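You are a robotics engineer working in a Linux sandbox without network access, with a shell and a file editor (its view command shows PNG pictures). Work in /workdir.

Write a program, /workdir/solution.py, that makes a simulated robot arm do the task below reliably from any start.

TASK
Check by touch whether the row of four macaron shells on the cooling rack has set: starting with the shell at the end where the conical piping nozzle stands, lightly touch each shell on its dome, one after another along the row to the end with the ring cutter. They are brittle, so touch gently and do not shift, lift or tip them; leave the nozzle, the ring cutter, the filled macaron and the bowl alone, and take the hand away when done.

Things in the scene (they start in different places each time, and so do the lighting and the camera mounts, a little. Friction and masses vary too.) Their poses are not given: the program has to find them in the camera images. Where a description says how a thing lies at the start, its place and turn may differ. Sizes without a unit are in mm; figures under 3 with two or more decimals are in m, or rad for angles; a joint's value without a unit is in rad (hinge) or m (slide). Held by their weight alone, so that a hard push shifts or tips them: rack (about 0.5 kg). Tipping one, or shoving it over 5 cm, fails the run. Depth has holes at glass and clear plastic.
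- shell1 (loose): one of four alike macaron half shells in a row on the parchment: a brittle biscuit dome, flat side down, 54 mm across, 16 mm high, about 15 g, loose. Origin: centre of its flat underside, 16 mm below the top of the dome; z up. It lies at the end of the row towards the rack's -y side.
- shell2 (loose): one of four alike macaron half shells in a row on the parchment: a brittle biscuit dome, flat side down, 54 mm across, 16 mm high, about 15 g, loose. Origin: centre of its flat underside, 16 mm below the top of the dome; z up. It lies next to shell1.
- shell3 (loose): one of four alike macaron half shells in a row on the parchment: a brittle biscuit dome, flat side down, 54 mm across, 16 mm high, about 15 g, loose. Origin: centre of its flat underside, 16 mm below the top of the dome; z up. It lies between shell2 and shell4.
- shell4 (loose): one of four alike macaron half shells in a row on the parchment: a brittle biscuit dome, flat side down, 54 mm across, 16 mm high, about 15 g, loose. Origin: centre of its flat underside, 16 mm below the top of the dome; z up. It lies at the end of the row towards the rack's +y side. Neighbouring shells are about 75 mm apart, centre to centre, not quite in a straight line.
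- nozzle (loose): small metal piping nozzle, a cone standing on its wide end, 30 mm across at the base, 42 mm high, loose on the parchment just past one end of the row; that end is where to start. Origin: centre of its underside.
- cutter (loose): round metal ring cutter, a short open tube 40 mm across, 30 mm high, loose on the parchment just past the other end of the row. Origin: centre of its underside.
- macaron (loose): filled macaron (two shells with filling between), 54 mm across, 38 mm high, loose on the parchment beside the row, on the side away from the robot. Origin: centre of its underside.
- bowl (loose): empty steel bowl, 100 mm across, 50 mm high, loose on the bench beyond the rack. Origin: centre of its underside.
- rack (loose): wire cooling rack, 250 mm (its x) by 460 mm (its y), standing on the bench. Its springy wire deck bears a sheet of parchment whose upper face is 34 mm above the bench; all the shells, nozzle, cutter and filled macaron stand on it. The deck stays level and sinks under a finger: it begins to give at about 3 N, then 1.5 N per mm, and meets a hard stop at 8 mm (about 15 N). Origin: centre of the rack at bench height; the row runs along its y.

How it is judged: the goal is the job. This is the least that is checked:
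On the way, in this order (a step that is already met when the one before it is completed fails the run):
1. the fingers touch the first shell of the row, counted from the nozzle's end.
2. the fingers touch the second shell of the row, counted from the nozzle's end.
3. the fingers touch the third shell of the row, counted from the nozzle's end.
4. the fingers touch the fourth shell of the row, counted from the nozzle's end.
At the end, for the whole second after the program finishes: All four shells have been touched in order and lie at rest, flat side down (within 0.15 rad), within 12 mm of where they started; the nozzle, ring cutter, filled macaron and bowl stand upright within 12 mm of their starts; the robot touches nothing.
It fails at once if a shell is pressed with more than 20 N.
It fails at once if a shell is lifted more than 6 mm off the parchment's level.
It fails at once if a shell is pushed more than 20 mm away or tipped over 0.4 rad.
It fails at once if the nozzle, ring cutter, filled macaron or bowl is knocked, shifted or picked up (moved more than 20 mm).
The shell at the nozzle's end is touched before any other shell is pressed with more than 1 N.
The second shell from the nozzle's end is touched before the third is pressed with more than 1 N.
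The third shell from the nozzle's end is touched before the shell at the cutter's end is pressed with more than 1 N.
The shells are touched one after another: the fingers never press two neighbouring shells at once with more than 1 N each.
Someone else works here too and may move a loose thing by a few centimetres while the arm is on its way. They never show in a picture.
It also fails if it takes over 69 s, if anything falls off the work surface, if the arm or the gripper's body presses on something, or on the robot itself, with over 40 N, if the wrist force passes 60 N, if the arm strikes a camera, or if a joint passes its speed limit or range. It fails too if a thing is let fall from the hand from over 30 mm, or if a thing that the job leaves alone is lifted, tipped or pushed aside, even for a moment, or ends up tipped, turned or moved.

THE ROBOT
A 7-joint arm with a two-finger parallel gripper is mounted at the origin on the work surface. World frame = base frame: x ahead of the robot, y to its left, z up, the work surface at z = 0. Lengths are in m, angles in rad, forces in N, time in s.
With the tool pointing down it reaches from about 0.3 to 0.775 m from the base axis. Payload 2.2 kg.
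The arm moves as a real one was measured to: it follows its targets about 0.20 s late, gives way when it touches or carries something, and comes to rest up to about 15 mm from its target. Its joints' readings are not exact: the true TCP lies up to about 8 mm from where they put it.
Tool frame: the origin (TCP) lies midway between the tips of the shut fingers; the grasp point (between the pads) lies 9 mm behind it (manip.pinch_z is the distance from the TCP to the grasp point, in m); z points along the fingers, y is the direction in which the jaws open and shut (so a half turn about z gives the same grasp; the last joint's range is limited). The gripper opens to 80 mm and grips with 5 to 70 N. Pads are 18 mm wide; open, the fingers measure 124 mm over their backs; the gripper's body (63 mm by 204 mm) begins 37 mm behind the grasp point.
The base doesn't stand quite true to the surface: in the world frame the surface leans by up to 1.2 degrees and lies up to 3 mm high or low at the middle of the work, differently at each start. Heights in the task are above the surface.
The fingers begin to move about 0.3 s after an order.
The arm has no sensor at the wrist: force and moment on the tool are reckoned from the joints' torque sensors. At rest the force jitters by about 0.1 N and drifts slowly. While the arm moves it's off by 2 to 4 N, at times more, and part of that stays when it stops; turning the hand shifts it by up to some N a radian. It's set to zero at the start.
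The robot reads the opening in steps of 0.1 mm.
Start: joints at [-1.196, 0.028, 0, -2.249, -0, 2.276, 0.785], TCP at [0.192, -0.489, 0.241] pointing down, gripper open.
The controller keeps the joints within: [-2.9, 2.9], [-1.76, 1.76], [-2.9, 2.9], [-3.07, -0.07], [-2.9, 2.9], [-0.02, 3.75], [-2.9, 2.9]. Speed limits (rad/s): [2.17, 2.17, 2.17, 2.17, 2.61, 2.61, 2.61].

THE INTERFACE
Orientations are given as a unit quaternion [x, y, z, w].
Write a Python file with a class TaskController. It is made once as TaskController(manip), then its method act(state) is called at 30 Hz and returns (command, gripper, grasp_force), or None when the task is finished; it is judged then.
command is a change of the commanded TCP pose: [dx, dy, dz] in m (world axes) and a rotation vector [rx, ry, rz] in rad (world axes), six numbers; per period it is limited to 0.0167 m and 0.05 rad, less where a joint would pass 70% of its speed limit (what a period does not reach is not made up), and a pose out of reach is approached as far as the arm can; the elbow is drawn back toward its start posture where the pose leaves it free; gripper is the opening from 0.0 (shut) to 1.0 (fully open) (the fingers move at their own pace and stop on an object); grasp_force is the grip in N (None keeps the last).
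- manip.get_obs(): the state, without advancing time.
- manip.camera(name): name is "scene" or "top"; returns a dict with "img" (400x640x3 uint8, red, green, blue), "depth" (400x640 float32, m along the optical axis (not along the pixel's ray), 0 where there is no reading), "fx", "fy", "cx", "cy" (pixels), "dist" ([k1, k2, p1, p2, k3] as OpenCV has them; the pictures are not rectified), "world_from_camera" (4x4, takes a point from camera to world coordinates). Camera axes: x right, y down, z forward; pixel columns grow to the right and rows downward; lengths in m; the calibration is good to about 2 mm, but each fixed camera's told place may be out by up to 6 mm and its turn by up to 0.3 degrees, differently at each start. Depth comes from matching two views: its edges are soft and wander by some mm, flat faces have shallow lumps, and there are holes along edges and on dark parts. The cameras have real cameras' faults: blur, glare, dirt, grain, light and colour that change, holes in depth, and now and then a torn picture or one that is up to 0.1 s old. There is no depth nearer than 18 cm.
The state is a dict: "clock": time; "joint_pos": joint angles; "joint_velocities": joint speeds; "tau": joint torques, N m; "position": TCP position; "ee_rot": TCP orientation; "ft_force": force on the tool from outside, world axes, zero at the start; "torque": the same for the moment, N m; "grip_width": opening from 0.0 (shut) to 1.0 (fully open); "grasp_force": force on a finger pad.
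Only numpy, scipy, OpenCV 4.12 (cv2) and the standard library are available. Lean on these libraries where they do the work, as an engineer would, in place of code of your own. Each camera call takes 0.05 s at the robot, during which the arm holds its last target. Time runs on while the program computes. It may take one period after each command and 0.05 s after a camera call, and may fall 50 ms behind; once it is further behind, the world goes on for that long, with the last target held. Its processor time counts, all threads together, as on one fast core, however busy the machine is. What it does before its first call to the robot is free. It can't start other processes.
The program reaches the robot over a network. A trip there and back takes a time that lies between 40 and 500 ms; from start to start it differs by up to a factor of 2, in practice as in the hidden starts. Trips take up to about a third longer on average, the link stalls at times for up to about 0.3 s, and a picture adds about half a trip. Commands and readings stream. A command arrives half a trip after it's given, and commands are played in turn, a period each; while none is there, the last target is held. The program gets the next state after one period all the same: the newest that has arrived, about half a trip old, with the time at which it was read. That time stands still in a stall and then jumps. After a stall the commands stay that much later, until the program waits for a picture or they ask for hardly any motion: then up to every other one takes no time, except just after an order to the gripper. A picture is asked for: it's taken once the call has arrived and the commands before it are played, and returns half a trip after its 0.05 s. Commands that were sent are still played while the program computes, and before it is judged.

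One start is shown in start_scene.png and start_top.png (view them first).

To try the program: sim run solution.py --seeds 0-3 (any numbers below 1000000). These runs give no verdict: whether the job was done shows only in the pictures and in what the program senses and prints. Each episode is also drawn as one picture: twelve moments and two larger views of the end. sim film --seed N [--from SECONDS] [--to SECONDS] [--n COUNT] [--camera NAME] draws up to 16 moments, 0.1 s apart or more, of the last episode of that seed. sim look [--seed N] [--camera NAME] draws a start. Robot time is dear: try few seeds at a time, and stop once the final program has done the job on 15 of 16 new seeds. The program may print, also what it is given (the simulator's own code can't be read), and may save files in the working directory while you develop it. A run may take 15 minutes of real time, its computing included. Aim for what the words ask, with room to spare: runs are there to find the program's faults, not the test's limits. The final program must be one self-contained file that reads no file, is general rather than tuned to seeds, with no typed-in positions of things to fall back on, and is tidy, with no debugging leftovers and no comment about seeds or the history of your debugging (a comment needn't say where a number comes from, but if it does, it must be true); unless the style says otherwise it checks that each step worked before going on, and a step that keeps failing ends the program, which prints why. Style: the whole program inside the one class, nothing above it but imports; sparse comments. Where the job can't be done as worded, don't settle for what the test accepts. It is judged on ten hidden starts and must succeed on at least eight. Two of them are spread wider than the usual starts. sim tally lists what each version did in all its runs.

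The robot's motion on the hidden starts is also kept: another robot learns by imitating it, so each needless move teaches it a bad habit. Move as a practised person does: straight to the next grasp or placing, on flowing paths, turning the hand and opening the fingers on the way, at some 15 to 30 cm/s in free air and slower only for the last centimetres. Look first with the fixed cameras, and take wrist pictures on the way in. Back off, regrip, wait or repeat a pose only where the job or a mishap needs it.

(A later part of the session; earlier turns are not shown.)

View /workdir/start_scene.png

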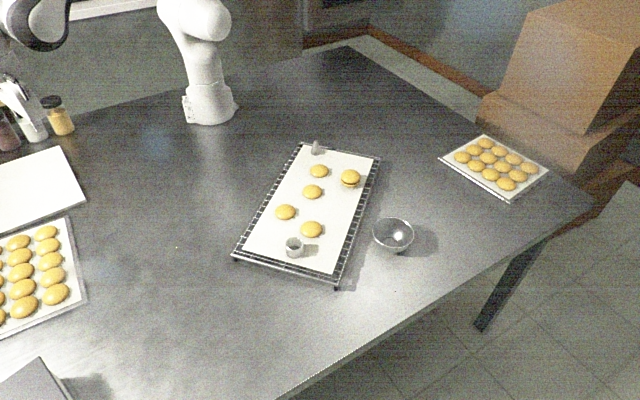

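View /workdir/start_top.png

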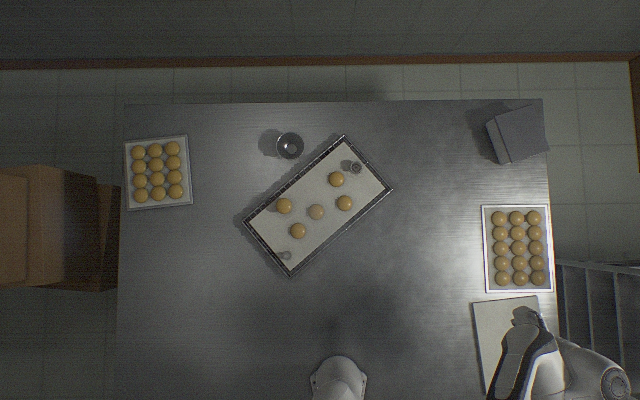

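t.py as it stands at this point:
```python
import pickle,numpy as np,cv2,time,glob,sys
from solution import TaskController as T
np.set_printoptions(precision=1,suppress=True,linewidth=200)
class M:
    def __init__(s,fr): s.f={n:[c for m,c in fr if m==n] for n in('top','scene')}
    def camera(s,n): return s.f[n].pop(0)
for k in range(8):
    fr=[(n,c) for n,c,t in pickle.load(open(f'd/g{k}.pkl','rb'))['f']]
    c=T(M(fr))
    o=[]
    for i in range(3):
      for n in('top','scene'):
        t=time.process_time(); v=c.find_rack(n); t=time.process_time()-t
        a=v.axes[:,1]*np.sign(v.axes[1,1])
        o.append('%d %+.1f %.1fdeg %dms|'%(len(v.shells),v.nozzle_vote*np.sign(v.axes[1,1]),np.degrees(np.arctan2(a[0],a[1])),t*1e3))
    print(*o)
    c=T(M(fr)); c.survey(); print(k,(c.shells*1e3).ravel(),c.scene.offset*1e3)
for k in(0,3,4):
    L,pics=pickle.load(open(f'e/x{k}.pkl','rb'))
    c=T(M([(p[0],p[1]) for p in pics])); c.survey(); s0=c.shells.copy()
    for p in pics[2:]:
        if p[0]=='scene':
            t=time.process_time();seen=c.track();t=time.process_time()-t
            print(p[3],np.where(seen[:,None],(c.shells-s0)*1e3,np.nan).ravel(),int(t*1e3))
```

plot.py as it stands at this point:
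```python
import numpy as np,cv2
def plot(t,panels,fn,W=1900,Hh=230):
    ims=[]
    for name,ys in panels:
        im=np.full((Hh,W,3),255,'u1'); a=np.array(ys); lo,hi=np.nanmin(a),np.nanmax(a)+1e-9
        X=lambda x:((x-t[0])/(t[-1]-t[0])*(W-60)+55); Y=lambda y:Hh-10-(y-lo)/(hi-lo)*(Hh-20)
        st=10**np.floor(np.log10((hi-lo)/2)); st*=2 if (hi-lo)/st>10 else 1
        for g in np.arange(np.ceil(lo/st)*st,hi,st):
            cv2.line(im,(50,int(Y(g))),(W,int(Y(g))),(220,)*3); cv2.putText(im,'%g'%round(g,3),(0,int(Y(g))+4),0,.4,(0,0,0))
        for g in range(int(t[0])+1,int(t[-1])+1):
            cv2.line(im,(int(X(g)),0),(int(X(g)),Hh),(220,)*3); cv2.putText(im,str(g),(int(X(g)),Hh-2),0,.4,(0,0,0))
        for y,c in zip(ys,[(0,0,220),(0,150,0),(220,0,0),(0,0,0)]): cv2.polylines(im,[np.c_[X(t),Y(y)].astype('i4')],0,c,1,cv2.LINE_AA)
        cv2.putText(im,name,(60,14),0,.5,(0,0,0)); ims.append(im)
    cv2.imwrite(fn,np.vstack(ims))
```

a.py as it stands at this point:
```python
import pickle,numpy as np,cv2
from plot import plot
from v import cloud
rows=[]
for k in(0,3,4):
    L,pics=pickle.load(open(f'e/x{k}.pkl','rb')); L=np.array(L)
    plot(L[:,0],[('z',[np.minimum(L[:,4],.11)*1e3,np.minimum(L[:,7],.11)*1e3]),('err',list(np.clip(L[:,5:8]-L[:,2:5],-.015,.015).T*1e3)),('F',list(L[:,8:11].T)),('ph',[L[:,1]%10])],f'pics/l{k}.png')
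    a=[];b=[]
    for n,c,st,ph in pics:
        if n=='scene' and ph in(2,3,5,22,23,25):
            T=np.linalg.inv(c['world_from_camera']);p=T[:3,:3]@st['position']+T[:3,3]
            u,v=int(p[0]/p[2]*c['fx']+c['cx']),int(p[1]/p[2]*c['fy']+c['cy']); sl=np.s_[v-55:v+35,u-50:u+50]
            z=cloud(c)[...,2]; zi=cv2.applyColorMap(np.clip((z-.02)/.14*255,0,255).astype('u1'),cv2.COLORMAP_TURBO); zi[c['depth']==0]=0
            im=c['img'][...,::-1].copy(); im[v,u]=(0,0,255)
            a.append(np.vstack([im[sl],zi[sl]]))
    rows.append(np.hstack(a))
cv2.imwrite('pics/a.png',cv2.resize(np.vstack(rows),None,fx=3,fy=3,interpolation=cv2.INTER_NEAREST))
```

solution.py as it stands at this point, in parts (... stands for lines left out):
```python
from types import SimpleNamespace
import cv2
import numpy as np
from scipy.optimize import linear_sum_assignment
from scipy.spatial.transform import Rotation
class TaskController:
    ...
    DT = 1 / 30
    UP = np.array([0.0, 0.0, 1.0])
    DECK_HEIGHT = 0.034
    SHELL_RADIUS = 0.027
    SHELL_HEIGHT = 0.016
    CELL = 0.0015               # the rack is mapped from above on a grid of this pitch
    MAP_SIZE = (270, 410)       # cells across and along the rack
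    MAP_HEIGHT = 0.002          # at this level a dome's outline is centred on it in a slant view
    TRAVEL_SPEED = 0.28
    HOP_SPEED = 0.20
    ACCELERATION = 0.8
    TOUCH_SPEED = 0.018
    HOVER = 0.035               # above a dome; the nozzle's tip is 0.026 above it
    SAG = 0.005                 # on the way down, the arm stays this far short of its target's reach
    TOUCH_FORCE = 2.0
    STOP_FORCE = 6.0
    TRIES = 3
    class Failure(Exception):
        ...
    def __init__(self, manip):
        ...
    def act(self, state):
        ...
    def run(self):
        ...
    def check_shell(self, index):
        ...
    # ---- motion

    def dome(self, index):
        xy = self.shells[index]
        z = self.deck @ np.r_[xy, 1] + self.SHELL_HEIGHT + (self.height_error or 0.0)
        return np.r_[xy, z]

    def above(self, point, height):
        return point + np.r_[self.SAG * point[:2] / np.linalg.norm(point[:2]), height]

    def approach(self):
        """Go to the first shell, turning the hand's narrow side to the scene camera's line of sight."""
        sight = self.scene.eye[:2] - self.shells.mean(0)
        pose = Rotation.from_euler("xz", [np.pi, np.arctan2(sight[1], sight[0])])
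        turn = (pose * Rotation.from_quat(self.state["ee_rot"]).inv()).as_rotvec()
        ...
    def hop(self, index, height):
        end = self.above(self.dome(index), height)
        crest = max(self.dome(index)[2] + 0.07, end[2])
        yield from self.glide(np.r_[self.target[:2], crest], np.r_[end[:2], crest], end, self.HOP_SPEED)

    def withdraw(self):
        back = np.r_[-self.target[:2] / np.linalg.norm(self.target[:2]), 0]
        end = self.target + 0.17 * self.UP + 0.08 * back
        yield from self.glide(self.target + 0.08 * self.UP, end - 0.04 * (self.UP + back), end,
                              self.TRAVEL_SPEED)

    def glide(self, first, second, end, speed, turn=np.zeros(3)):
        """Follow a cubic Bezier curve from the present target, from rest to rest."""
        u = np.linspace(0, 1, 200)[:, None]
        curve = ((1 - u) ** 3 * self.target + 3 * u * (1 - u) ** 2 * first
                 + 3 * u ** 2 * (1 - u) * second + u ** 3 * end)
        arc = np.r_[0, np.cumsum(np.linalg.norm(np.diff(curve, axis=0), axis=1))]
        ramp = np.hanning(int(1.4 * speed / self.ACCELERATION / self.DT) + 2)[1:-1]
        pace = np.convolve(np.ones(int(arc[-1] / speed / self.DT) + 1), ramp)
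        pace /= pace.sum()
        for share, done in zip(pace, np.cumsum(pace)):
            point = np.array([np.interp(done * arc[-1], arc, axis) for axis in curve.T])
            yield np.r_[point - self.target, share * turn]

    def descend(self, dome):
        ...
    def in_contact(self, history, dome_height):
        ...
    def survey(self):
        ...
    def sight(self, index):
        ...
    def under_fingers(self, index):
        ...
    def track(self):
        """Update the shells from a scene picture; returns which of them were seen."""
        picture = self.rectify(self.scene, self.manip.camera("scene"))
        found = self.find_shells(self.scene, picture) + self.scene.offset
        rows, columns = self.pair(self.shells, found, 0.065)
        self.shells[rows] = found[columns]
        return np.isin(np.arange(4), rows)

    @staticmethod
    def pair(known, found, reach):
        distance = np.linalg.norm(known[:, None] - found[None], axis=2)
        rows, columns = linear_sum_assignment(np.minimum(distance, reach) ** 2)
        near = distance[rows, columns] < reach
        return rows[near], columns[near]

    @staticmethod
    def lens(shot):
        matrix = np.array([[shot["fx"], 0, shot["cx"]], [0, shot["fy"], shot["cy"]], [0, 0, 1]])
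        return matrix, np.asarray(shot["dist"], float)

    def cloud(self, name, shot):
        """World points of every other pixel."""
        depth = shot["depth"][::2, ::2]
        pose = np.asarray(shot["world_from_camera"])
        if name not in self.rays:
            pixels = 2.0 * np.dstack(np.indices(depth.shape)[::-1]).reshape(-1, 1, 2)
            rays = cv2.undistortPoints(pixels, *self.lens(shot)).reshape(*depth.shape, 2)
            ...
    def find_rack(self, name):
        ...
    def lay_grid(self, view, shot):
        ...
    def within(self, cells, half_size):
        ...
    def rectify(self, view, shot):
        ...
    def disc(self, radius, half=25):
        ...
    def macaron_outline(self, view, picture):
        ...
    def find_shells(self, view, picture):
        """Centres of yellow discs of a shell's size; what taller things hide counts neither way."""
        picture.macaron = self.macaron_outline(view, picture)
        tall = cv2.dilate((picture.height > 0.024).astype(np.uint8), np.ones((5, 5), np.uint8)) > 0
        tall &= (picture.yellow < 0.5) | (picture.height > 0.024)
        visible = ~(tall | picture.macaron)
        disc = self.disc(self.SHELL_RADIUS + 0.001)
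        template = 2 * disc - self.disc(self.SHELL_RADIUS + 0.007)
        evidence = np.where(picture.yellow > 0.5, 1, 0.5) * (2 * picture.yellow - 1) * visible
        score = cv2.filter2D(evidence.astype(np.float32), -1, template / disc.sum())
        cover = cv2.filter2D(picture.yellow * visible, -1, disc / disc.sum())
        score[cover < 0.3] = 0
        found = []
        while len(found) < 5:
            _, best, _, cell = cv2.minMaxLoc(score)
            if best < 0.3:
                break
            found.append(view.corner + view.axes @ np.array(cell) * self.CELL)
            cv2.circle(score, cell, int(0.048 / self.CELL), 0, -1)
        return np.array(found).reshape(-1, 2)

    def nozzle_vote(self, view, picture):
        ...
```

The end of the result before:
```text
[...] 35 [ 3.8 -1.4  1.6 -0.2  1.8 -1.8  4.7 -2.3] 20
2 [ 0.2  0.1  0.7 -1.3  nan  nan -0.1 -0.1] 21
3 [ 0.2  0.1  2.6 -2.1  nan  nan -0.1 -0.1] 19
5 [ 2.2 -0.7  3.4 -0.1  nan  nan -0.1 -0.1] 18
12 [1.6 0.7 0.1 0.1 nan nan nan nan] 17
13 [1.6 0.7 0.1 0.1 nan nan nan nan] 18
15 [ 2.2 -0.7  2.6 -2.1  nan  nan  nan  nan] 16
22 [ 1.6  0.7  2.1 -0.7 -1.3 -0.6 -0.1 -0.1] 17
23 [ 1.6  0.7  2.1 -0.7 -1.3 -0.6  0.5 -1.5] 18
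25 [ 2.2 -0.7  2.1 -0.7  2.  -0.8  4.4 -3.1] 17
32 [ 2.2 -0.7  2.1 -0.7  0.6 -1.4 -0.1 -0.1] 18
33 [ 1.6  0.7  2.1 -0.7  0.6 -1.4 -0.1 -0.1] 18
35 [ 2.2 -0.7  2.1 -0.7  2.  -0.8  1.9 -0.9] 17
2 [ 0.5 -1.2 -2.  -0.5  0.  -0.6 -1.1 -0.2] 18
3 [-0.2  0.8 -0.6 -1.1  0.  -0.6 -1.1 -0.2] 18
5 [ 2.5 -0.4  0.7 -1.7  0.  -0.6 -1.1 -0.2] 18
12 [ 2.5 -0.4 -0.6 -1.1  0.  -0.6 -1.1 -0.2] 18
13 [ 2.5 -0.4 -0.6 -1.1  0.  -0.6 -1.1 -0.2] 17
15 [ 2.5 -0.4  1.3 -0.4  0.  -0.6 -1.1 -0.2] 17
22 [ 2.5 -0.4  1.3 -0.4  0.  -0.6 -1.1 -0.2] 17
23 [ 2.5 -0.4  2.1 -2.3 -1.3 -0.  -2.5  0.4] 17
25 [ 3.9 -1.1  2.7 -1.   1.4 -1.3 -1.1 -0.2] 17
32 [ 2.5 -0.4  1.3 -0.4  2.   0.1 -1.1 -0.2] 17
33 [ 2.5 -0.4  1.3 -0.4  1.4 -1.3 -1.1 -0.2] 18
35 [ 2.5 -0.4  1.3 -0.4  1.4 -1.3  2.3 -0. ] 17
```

```bash
cd /workdir; cat > b.py <<'E'
import pickle,numpy as np
np.set_printoptions(precision=1,suppress=True,linewidth=200)
for k,ph in((0,5),(4,15)):
    L=np.array(pickle.load(open(f'e/x{k}.pkl','rb'))[0])
    i=np.argmax(L[:,1]==ph)
    for r in L[i-14:i+36]: print('%.2f'%r[0],(r[2:5]-L[i,5:8])*1e3,(r[5:8]-L[i,5:8])*1e3,r[8:11],(r[15:22]-L[i,15:22])[[1,3,5]]*1e3)
    print()
E
python3 b.py
```

```text
7.34 [ 5.6 -0.8 -4.3] [-1.   0.2  1.2] [-7.  -0.2 -0.8] [-3.9 -1.3 -6.8]
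7.38 [ 5.6 -0.8 -4.7] [-1.   0.2  0.8] [-7.  -0.1 -0.5] [-2.9 -1.1 -6. ]
7.41 [ 5.6 -0.8 -5.1] [-0.9  0.2  0.5] [-7.6 -0.   1.6] [-2.2 -0.9 -5.2]
7.45 [ 5.6 -0.8 -5.5] [-0.7  0.2  0.6] [-7.4 -0.3  1.3] [-1.9 -0.7 -4.6]
7.47 [ 5.6 -0.8 -5.9] [-0.7  0.1  0.6] [-7.3 -0.3  1.3] [-1.9 -0.6 -4.5]
7.52 [ 5.6 -0.8 -6.3] [-0.4  0.1  0.7] [-6.8 -0.1  0.2] [-1.9 -0.2 -4.1]
7.55 [ 5.6 -0.8 -6.7] [-0.3  0.1  0.7] [-7.1  0.1  1.3] [-1.7 -0.  -3.8]
7.57 [ 5.6 -0.8 -7.1] [-0.3  0.1  0.6] [-7.1  0.1  1.5] [-1.6 -0.  -3.6]
7.61 [ 5.6 -0.8 -7.5] [-0.2  0.   0.6] [-7.1  0.2  1.5] [-1.5 -0.  -3.1]
7.65 [ 5.6 -0.8 -7.9] [-0.2  0.   0.5] [-7.   0.1  1.6] [-1.3 -0.  -2.6]
7.68 [ 5.6 -0.8 -8.3] [-0.1  0.   0.5] [-7.1  0.2  1.7] [-1.1 -0.  -2.1]
7.70 [ 5.6 -0.8 -8.7] [-0.1  0.   0.4] [-7.   0.3  1.7] [-1.  -0.  -1.9]
7.74 [ 5.6 -0.8 -9.1] [-0.1  0.   0.3] [-7.   0.4  1.9] [-0.7 -0.  -1.3]
7.78 [ 5.6 -0.8 -9.5] [-0.   0.   0.2] [-7.   0.5  2. ] [-0.4 -0.  -0.7]
7.82 [ 5.6 -0.8 -9.5] [0. 0. 0.] [-7.   0.3  2.3] [0. 0. 0.]
7.85 [ 5.6 -0.8 -9.5] [ 0.  -0.  -0.1] [-7.   0.4  2.6] [ 0.3 -0.   0.6]
7.88 [ 5.6 -0.8 -9.5] [ 0.1 -0.  -0.3] [-7.   0.3  2.9] [ 0.7 -0.   1.2]
7.92 [ 5.6 -0.8 -9.5] [ 0.1 -0.  -0.4] [-6.9  0.6  3. ] [1.  0.  1.7]
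7.95 [ 5.6 -0.8 -9.5] [ 0.1 -0.  -0.5] [-7.1  0.4  3.2] [1.3 0.  2.3]
7.98 [ 5.6 -0.8 -9.5] [ 0.2 -0.  -0.7] [-7.1  0.3  3.4] [1.6 0.  2.8]
8.01 [ 5.6 -0.8 -9.5] [ 0.2 -0.  -0.7] [-7.1  0.3  3.5] [1.8 0.1 3.2]
8.04 [ 5.6 -0.8 -9.5] [ 0.2 -0.  -0.8] [-7.1  0.5  3.6] [2.  0.1 3.5]
8.07 [ 5.6 -0.8 -9.5] [ 0.3 -0.  -0.9] [-6.9  0.5  3.6] [2.2 0.1 3.8]
8.11 [ 5.6 -0.8 -9.5] [ 0.3 -0.1 -0.9] [-6.9  0.5  3.6] [2.2 0.2 3.9]
8.15 [ 5.6 -0.8 -9.5] [ 0.3 -0.1 -0.9] [-7.   0.5  3.6] [2.2 0.2 4. ]
8.18 [ 5.6 -0.8 -9.5] [ 0.4 -0.1 -0.8] [-7.   0.5  3.6] [2.2 0.3 4. ]
8.21 [ 5.6 -0.8 -9.5] [ 0.4 -0.1 -0.8] [-7.   0.4  3.7] [2.2 0.3 4.1]
8.24 [ 5.6 -0.8 -9.5] [ 0.4 -0.1 -0.8] [-7.1  0.4  3.6] [2.2 0.4 4.1]
8.28 [ 5.6 -0.8 -9.5] [ 0.4 -0.1 -0.8] [-7.   0.4  3.6] [2.2 0.4 4.1]
8.31 [ 5.6 -0.8 -9.4] [ 0.4 -0.1 -0.8] [-7.1  0.4  3.7] [2.2 0.5 4.1]
8.50 [ 5.6 -0.8 -8.9] [ 0.4 -0.1 -0.8] [-7.1  0.4  3.7] [2.2 0.5 4.1]
8.54 [ 5.6 -0.8 -7.7] [ 0.4 -0.1 -0.8] [-7.1  0.4  3.7] [2.2 0.5 4.1]
8.56 [ 5.6 -0.8 -5.7] [ 0.4 -0.1 -0.8] [-7.1  0.4  3.8] [2.2 0.5 4.1]
8.60 [ 5.6 -0.8 -2.7] [ 0.4 -0.1 -0.8] [-7.2  0.3  3.7] [2.2 0.5 4.1]
8.63 [ 5.6 -0.8  1. ] [ 0.4 -0.1 -0.8] [-7.1  0.4  3.6] [2.2 0.5 4.1]
8.67 [ 5.6 -0.8  5.4] [ 0.4 -0.1 -0.8] [-7.3  0.3  3.7] [2.2 0.5 4.1]
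8.71 [ 5.6 -0.8 10.4] [ 0.5 -0.1 -0.8] [-7.2  0.3  3.6] [2.2 0.6 4.1]
8.73 [ 5.6 -0.8 15.5] [ 0.5 -0.1 -0.8] [-7.1  0.4  3.4] [2.2 0.7 4.1]
8.77 [ 5.6 -0.8 20.7] [ 0.7 -0.2 -0.7] [-7.1  0.3  2.9] [2.2 1.  4.1]
8.80 [ 5.6 -0.8 25.6] [ 1.  -0.2 -0.5] [-7.1  0.4  2.6] [2.2 1.7 4.1]
8.84 [ 5.6 -0.8 30. ] [ 1.7 -0.3 -0. ] [-7.2  0.5  1.6] [2.2 2.9 4.1]
8.86 [ 5.6 -0.8 33.8] [ 2.  -0.4  0.2] [-7.   0.4  1.1] [2.  3.4 4.1]
8.90 [ 5.6 -0.8 36.7] [ 2.9 -0.6  1.1] [-6.5  0.2 -1.9] [1.1 4.8 4.1]
8.93 [ 5.6 -0.8 38.7] [ 3.7 -0.7  2.2] [-6.8  0.1 -2. ] [-0.3  5.6  4. ]
8.97 [ 5.6 -0.8 39.9] [ 4.4 -0.9  3.6] [-7.1 -0.6 -2.2] [-2.8  6.2  2.5]
9.00 [ 5.6 -0.8 40.4] [ 5.  -1.   5.6] [-7.1 -0.7 -2.1] [-6.6  6.9 -1. ]
9.04 [ 5.6 -0.8 40.5] [ 5.7 -1.3  8.8] [-7.5 -1.2 -2.8] [-13.2   7.6  -7.6]
9.07 [ 5.5 -0.8 40.5] [ 6.1 -1.4 11.1] [-7.9 -1.8 -2.3] [-18.1   7.9 -12.4]
9.11 [ 5.2 -0.5 40.6] [ 6.8 -1.7 15.5] [-7.6 -1.6 -2.6] [-27.3   8.2 -21.1]
9.12 [ 4.4  0.1 40.6] [ 7.  -1.8 17.3] [-7.5 -1.2 -1.8] [-31.3   8.2 -24.7]

12.16 [2.6 0.8 1.3] [ 0.6 -0.2  8.4] [5.1 0.4 0.9] [-17.   -0.  -18.2]
12.19 [2.6 0.8 0.6] [ 0.5 -0.2  7.8] [5.3 0.5 0.6] [-15.7   0.  -17. ]
12.22 [ 2.6  0.8 -0. ] [ 0.5 -0.1  7.2] [5.2 0.6 0.5] [-14.5   0.  -15.7]
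12.26 [ 2.6  0.8 -0.7] [ 0.4 -0.1  6.5] [5.2 0.6 0.7] [-13.2  -0.  -14.4]
12.30 [ 2.6  0.8 -1.4] [ 0.4 -0.1  5.8] [5.5 0.2 0.7] [-11.7  -0.  -12.9]
12.32 [ 2.6  0.8 -2. ] [ 0.3 -0.1  5.3] [5.4 0.4 1.2] [-10.7  -0.  -11.9]
12.37 [ 2.6  0.8 -2.7] [ 0.2 -0.1  4.5] [5.5 0.6 1.4] [ -9.1   0.  -10.3]
12.40 [ 2.6  0.8 -3.4] [ 0.2 -0.1  3.9] [5.3 0.8 1.5] [-7.9 -0.  -9. ]
12.42 [ 2.6  0.8 -4. ] [ 0.1 -0.1  3.5] [5.3 0.9 1.2] [-7.2  0.  -8.4]
12.47 [ 2.6  0.8 -4.7] [ 0.  -0.   2.6] [5.3 0.7 0.9] [-5.3  0.  -6.4]
12.49 [ 2.6  0.8 -5.4] [-0.  -0.   2.1] [5.4 0.6 0.9] [-4.3  0.  -5.4]
12.53 [ 2.6  0.8 -6. ] [-0.1  0.   1.4] [5.5 0.8 0.8] [-3.  -0.  -4.1]
12.57 [ 2.6  0.8 -6.7] [-0.2  0.   0.6] [4.9 0.8 2.1] [-1.3 -0.  -2.5]
12.59 [ 2.6  0.8 -7.4] [-0.1  0.   0.2] [4.4 1.1 3.4] [-0.6  0.  -1.2]
12.63 [ 2.6  0.8 -7.4] [0. 0. 0.] [4.4 1.1 3.8] [0. 0. 0.]
12.66 [ 2.6  0.8 -7.4] [ 0.1 -0.  -0. ] [4.3 1.1 3.9] [ 0.1 -0.   0.4]
12.70 [ 2.6  0.8 -7.4] [ 0.2 -0.   0. ] [4.3 1.  4.1] [0.1 0.  1.1]
12.73 [ 2.6  0.8 -7.4] [ 0.3 -0.   0.1] [4.4 0.9 3.9] [0.1 0.  1.5]
12.77 [ 2.6  0.8 -7.4] [ 0.4 -0.   0. ] [4.4 0.9 4.1] [0.2 0.  2. ]
12.79 [ 2.6  0.8 -7.4] [ 0.4 -0.  -0. ] [4.3 0.8 4.3] [0.4 0.  2.4]
12.82 [ 2.6  0.8 -7.4] [ 0.4 -0.  -0.1] [4.3 0.9 4.2] [0.6 0.  2.8]
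12.87 [ 2.6  0.8 -7.4] [ 0.5 -0.  -0.3] [4.1 0.8 4.2] [ 1.  -0.   3.4]
12.89 [ 2.6  0.8 -7.4] [ 0.5 -0.  -0.3] [4.1 1.  4.3] [ 1.1 -0.   3.7]
12.93 [ 2.6  0.8 -7.4] [ 0.5 -0.  -0.4] [3.9 0.9 4.4] [1.2 0.  3.9]
12.97 [ 2.6  0.8 -7.4] [ 0.5 -0.  -0.4] [3.9 0.8 4.5] [1.3 0.  4.1]
12.99 [ 2.6  0.8 -7.4] [ 0.5 -0.  -0.4] [4.  0.8 4.5] [ 1.3 -0.   4.1]
13.03 [ 2.6  0.8 -7.4] [ 0.6 -0.  -0.4] [4.  0.8 4.5] [1.3 0.  4.2]
13.07 [ 2.6  0.8 -7.4] [ 0.6 -0.  -0.4] [3.9 0.8 4.5] [1.3 0.  4.3]
13.09 [ 2.6  0.8 -7.4] [ 0.6 -0.  -0.4] [3.9 0.8 4.5] [ 1.3 -0.   4.3]
13.13 [ 2.6  0.8 -7.3] [ 0.6 -0.  -0.4] [3.9 0.8 4.5] [1.3 0.  4.3]
13.32 [ 2.6  0.8 -6.8] [ 0.6 -0.  -0.4] [4.  1.  4.7] [ 1.3 -0.   4.3]
13.34 [ 2.6  0.8 -5.6] [ 0.6 -0.  -0.4] [3.9 0.9 4.6] [1.3 0.  4.4]
13.38 [ 2.6  0.8 -3.6] [ 0.6 -0.  -0.4] [3.9 1.  4.6] [1.3 0.  4.4]
13.41 [ 2.6  0.8 -0.6] [ 0.6 -0.  -0.4] [4.  0.9 4.7] [1.3 0.  4.4]
13.45 [2.6 0.8 3.1] [ 0.6 -0.  -0.4] [3.9 1.  4.6] [1.3 0.  4.4]
13.47 [2.6 0.8 7.5] [ 0.6 -0.  -0.4] [4.  1.  4.6] [1.3 0.  4.4]
13.51 [ 2.6  0.8 12.5] [ 0.6 -0.  -0.4] [4.  0.9 4.6] [ 1.3 -0.   4.4]
13.54 [ 2.6  0.8 17.6] [ 0.6 -0.  -0.4] [3.9 1.  4.6] [1.3 0.  4.4]
13.57 [ 2.6  0.8 22.8] [ 0.6 -0.  -0.4] [3.9 1.  4.6] [ 1.3 -0.   4.4]
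13.62 [ 2.6  0.8 27.7] [ 0.6 -0.  -0.4] [3.8 1.  4.2] [1.2 0.  4.4]
13.65 [ 2.6  0.8 32.1] [ 0.7 -0.1 -0.1] [3.9 1.3 3.3] [0.7 0.  4.4]
13.68 [ 2.6  0.8 35.9] [ 0.9 -0.1  0.3] [3.9 1.5 2.3] [0.  0.  4.4]
13.72 [ 2.6  0.8 38.8] [ 1.5 -0.2  1.5] [ 4.3  1.3 -0.4] [-1.9  0.   4.4]
13.74 [ 2.6  0.8 40.8] [ 1.9 -0.2  2.5] [ 4.7  0.9 -0.7] [-3.6  0.   4.4]
13.78 [ 2.6  0.8 42. ] [ 2.9 -0.4  4.8] [ 4.2  0.7 -1.3] [-7.6  0.   3.8]
13.82 [ 2.6  0.8 42.5] [ 3.6 -0.5  7.2] [ 5.3  0.1 -1.7] [-12.2   0.    1.4]
13.84 [ 2.6  0.8 42.6] [ 4.  -0.6  9.5] [ 5.4  0.8 -1.3] [-16.4   0.   -1.6]
13.87 [ 2.6  0.8 42.6] [ 4.5 -0.7 12. ] [ 4.7  0.5 -1.9] [-21.2   0.   -5.4]
13.91 [ 3.   1.  42.6] [ 5.2 -0.8 16.6] [ 5.3  0.7 -0.9] [-30.1   0.  -12.8]
13.95 [ 3.8  1.6 42.6] [ 5.8 -1.  21.5] [ 5.1  0.1 -0.8] [-39.6   0.  -20.9]
```

```bash
cd /workdir; python3 - <<'E'
s=open('solution.py').read()
def rep(a,b):
    global s
    assert s.count(a)==1,a
    s=s.replace(a,b)
rep('''np.r_[end[:2], crest], end, self.HOP_SPEED)
''','''np.r_[end[:2], crest], end, self.HOP_SPEED,
                              slack=self.slack())
''')
rep('''end,
                              self.TRAVEL_SPEED)

    def glide(self, first, second, end, speed, turn=np.zeros(3)):''','''end,
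                              self.TRAVEL_SPEED, slack=self.slack())

    def slack(self):
        """Joint friction makes the tip creep outward as it lifts; this shift keeps it from dragging a shell."""
        return np.r_[(self.above(self.state["position"], 0) - self.target)[:2]
                     - 2 * self.SAG * self.target[:2] / np.linalg.norm(self.target[:2]), 0]

    def glide(self, first, second, end, speed, turn=np.zeros(3), slack=np.zeros(3)):''')
rep('''        for share, done in zip(pace, np.cumsum(pace)):
            point = np.array([np.interp(done * arc[-1], arc, axis) for axis in curve.T])
''','''        for tick, (share, done) in enumerate(zip(pace, np.cumsum(pace)), 1):
            point = np.array([np.interp(done * arc[-1], arc, axis) for axis in curve.T])
            point += slack * min(tick / 4, 1) * (1 - done)
''')
rep('''        return np.r_[(self.above(self.state["position"], 0) - self.target)[:2]
                     - 2 * self.SAG * self.target[:2] / np.linalg.norm(self.target[:2]), 0]
''','''        tip = self.state["position"]
        return np.r_[(tip - self.SAG * self.outward(tip) - self.target)[:2], 0]
''')
rep('''    def above(self, point, height):
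        return point + np.r_[self.SAG * point[:2] / np.linalg.norm(point[:2]), height]
''','''    @staticmethod
    def outward(point):
        return np.r_[point[:2] / np.linalg.norm(point[:2]), 0]

    def above(self, point, height):
        return point + self.SAG * self.outward(point) + height * self.UP
''')
rep("back = np.r_[-self.target[:2] / np.linalg.norm(self.target[:2]), 0]","back = -self.outward(self.target)")
rep('''        score[cover < 0.3] = 0
''','''        measured = np.isfinite(picture.height) & visible
        core = self.disc(0.018)
        relief = cv2.filter2D(np.where(measured, picture.height - 0.005, 0).astype(np.float32), -1,
                              core / core.sum())
        score[(cover < 0.3) | (relief < -0.001)] = 0
''')
open('solution.py','w').write(s)
E
python3 t.py | head -16
cat > hook.py <<'E'

import pickle as _p, os as _o, time as _t
_B=TaskController
class _M:
    def __init__(s,m,c): s.m=m; s.c=c
    def camera(s,n):
        r=s.m.camera(n); s.c.pics.append((n,r,s.m.get_obs(),len(s.c.log))); return r
class TaskController(_B):
    def __init__(s,m):
        s.log=[]; s.pics=[]; s.tr=[]; s.con=[]; super().__init__(_M(m,s))
    def act(s,st):
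        r=super().act(st)
        s.log.append(np.r_[st['clock'],0,s.target,st['position'],st['ft_force'],st['ee_rot'],st['joint_pos']])
        if r is None:
            i='%06d'%(abs(s.pics[0][1]['world_from_camera'][0,3])*1e9%1e6)
            _p.dump((s.log,s.pics,s.tr,s.con),open(f'/workdir/r/{i}.pkl','wb')); print('id',i,'pics',len(s.pics))
        return r
    def survey(s):
        super().survey(); s.s0=s.shells.copy(); print('row',np.round(s.shells*1e3).astype(int).tolist(),'rmax %.3f'%np.linalg.norm(s.shells,axis=1).max(),'off',np.round(s.scene.offset*1e3,1))
    def track(s):
        a=s.shells.copy(); r=super().track(); s.tr.append((s.state['clock'],s.shells.copy(),r))
        d=np.linalg.norm(s.shells-a,axis=1)
        if d.max()>.006: print('  moved t=%.1f'%s.state['clock'],np.round(d*1e3),r)
        return r
    def descend(s,dome):
        r=yield from super().descend(dome)
        s.con.append((len(s.log),dome,r)); print('  t=%.1f'%s.state['clock'],r,np.round((s.state['position']-dome)*1e3,1))
        return r
E
mkdir -p r; cat solution.py hook.py > dev.py; sim run dev.py --seeds 0-3
```

```text
4 -1.9 -22.8deg 60ms| 4 -2.0 -22.9deg 53ms| 4 -1.9 -22.4deg 43ms| 4 -2.0 -22.9deg 44ms| 4 -2.0 -22.6deg 43ms| 4 -2.0 -22.3deg 48ms|
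0 [ 599.2 -160.6  588.5  -57.7  506.7  -33.5  489.7   65.1] [ 0.6 -2.4]
4 +1.8 25.1deg 52ms| 4 +2.0 25.6deg 52ms| 4 +2.0 24.9deg 42ms| 4 +2.0 24.8deg 42ms| 4 +2.0 25.1deg 41ms| 4 +1.9 25.7deg 44ms|
1 [ 572.9  108.2  506.9   13.2  457.6  -53.1  525.5 -109.8] [ 0.9 -0. ]
4 +2.0 9.2deg 53ms| 4 +1.7 8.3deg 50ms| 4 +2.0 9.5deg 47ms| 4 +1.9 8.8deg 45ms| 4 +2.0 8.7deg 44ms| 4 +1.7 10.0deg 46ms|
2 [544.1 138.1 509.1  54.1 614.3  18.7 512.1 -68. ] [ 2.9 -1.1]
4 -2.0 -8.0deg 54ms| 4 -2.0 -7.7deg 53ms| 4 -2.0 -7.3deg 48ms| 4 -1.9 -8.2deg 46ms| 4 -2.0 -7.7deg 45ms| 4 -2.0 -8.0deg 46ms|
3 [625.1  27.7 691.1  64.3 573.3 126.5 621.  196.8] [-1.9  1.9]
4 -1.9 25.1deg 58ms| 4 -2.0 24.3deg 57ms| 4 -2.0 24.6deg 44ms| 4 -2.0 24.6deg 43ms| 4 -0.5 25.0deg 44ms| 4 -2.0 25.0deg 42ms|
4 [ 580.8 -156.1  586.8  -76.1  660.7  -27.9  693.1   48. ] [0.5 0.1]
4 +2.0 -4.0deg 47ms| 4 +1.8 -4.1deg 46ms| 4 +2.0 -3.3deg 39ms| 4 +2.0 -4.1deg 39ms| 4 +1.9 -3.9deg 38ms| 4 +1.9 -4.3deg 40ms|
5 [ 709.7  -30.6  649.7  -96.5  605.6 -195.9  647.5 -257.6] [0.7 0.4]
4 -2.0 -4.6deg 45ms| 4 -2.0 -3.5deg 46ms| 4 -2.0 -5.0deg 43ms| 4 -2.0 -3.7deg 43ms| 4 -1.9 -4.2deg 42ms| 4 -2.0 -4.2deg 43ms|
6 [601.5 -79.2 656.4   5.  651.6 102.4 665.6 189.3] [ 1.7 -3.1]
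4 +2.0 0.3deg 46ms| 4 +2.0 0.9deg 48ms| 4 +2.0 0.1deg 40ms| 4 +1.7 -0.5deg 42ms| 4 +2.0 -0.9deg 41ms| 4 +2.0 0.1deg 42ms|
7 [ 482.5   75.5  540.6  -14.8  561.3  -94.4  491.9 -178.1] [1.  1.2]
seed 0: ran (16.08 s, 0.05 s of it while the program computed)
  peaks (forces smoothed over 0.04 s; joint_speed as a share of its limit): {'wrist_N': 4.77, 'joint_speed': 0.39}
  printed:
    row [[573, 108], [507, 13], [458, -53], [525, -110]] rmax 0.583 off [1.  0.2]
      t=5.4 True [ 1.5  0.1 -1.2]
      t=8.1 True [ 0.9  0.2 -0.6]
      t=10.7 True [ 0.4 -0.7 -0.4]
      t=13.3 True [ 0.8 -0.8  0.9]
    Touched all four shells; 4 in view afterwards, the largest shift 3 mm.
    id 233562 pics 11
seed 1: ran (16.62 s, 0.1 s of it while the program computed)
  peaks (forces smoothed over 0.04 s; joint_speed as a share of its limit): {'wrist_N': 4.53, 'joint_speed': 0.34}
  printed:
    row [[625, 28], [692, 64], [574, 127], [621, 197]] rmax 0.695 off [-2.3  1.8]
      t=5.1 True [ 1.4 -0.8  6.5]
      t=7.8 True [0.3 0.5 0.5]
      t=10.9 True [-3.4 -0.2 -1.2]
      t=13.7 True [-0.3 -0.7  0.4]
    Touched all four shells; 4 in view afterwards, the largest shift 4 mm.
    id 809589 pics 11
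seed 2: ran (16.61 s, 0.1 s of it while the program computed)
  peaks (forces smoothed over 0.04 s; joint_speed as a share of its limit): {'wrist_N': 4.56, 'joint_speed': 0.41}
  printed:
    row [[544, 138], [509, 54], [614, 19], [512, -68]] rmax 0.614 off [ 3.2 -1.2]
      t=5.6 True [ 1.3 -0.  -2.4]
      t=8.2 True [ 0.6  0.1 -0.2]
      t=10.9 True [0. 0. 1.]
      t=13.8 True [-0.5  0.1 -0.9]
    Touched all four shells; 4 in view afterwards, the largest shift 3 mm.
    id 805753 pics 11
seed 3: ran (15.47 s, 0.1 s of it while the program computed)
  peaks (forces smoothed over 0.04 s; joint_speed as a share of its limit): {'wrist_N': 4.66, 'joint_speed': 0.43}
  printed:
    row [[600, -161], [589, -58], [507, -34], [490, 65]] rmax 0.621 off [ 0.2 -2.3]
      t=4.5 True [ 0.7 -1.5  5.2]
      t=7.1 True [ 1.6 -0.   0.2]
      t=9.8 True [-0.4  0.  -0.7]
      t=12.5 True [ 0.9 -0.2  0.4]
    Touched all four shells; 4 in view afterwards, the largest shift 0 mm.
    id 733218 pics 11
seed 0 drawn, picture: /workdir/pics/film_15_0.png
seed 1 drawn, picture: /workdir/pics/film_15_1.png
seed 2 drawn, picture: /workdir/pics/film_15_2.png
seed 3 drawn, picture: /workdir/pics/film_15_3.png
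4 run
```

```bash
cd /workdir; cat > an.py <<'E'
import pickle,sys,numpy as np,cv2
from solution import TaskController as T
from plot import plot
np.set_printoptions(precision=1,suppress=True,linewidth=200)
class M:
    def __init__(s,fr): s.f={n:[c for m,c in fr if m==n] for n in('top','scene')}
    def camera(s,n): return s.f[n].pop(0)
def proj(c,p):
    T_=np.linalg.inv(c['world_from_camera']);p=T_[:3,:3]@p+T_[:3,3]
    return int(p[0]/p[2]*c['fx']+c['cx']),int(p[1]/p[2]*c['fy']+c['cy'])
rows=[]
for i in sys.argv[1:]:
    L,pics,tr,con=pickle.load(open(f'r/{i}.pkl','rb')); L=np.array(L)
    c=T(M([(p[0],p[1]) for p in pics])); c.survey(); v=c.scene
    def cen(shot):
        y=c.rectify(v,shot).yellow; o=[]
        for s in tr[-1][1] if shot is pics[-1][1] else c.shells:
            q=(s-v.offset-v.corner)@v.axes/c.CELL
            w=y*(np.linalg.norm(v.cells-q,axis=2)<24); o.append(v.axes@((v.cells*w[...,None]).sum((0,1))/w.sum())*1.5)
        return np.array(o)
    print(i,'shift',(cen(pics[-1][1])-cen(pics[1][1])).ravel())
    sp=np.linalg.norm(np.gradient(L[:,5:8],axis=0),axis=1)*30
    plot(L[:,0],[('z',[np.minimum(L[:,4],.14)*1e3,np.minimum(L[:,7],.14)*1e3]),('err',list(np.clip(L[:,5:8]-L[:,2:5],-.015,.015).T*1e3)),('Fz',[L[:,10]]),('speed',[sp])],f'pics/l{i}.png')
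    a=[]
    for n,dome,r in con:
        p=[p for p in pics if p[3]>=n][0]; u,w=proj(p[1],p[2]['position']); a.append(cv2.resize(p[1]['img'][w-22:w+22,u-30:u+30,::-1],None,fx=4,fy=4,interpolation=cv2.INTER_CUBIC))
    a=(a+[a[0]*0]*5)[:5]
    u,w=proj(pics[1][1],np.r_[v.centre,.03])
    for p in(pics[1],pics[-1]):
        im=cv2.getRectSubPix(p[1]['img'],(240,176),(u,w))[...,::-1].copy()
        if p is pics[1]:
            for j,s in enumerate(c.shells):
                x,y=proj(p[1],np.r_[s,.045]); cv2.putText(im,str(j+1),(x-u+116,y-w+92),0,.4,(255,0,0))
        a.append(im)
    cv2.putText(a[-1],i,(0,12),0,.5,(0,0,255)); rows.append(np.hstack(a))
cv2.imwrite('pics/a.png',np.vstack(rows))
E
python3 an.py 233562 809589 805753 733218
```

View /workdir/pics/a.png

View /workdir/pics/l809589.png

```text
233562 shift [ 1.1  0.1  1.1 -0.4  2.   0.2  1.9 -0.1]
809589 shift [2.5 0.6 3.  0.5 1.4 0.1 2.8 1.4]
805753 shift [ 1.3  0.3  1.4 -0.2  2.1  0.1  1.1 -0. ]
733218 shift [ 2.   0.2  0.3 -0.2  1.1  0.1  0.8  0. ]
```

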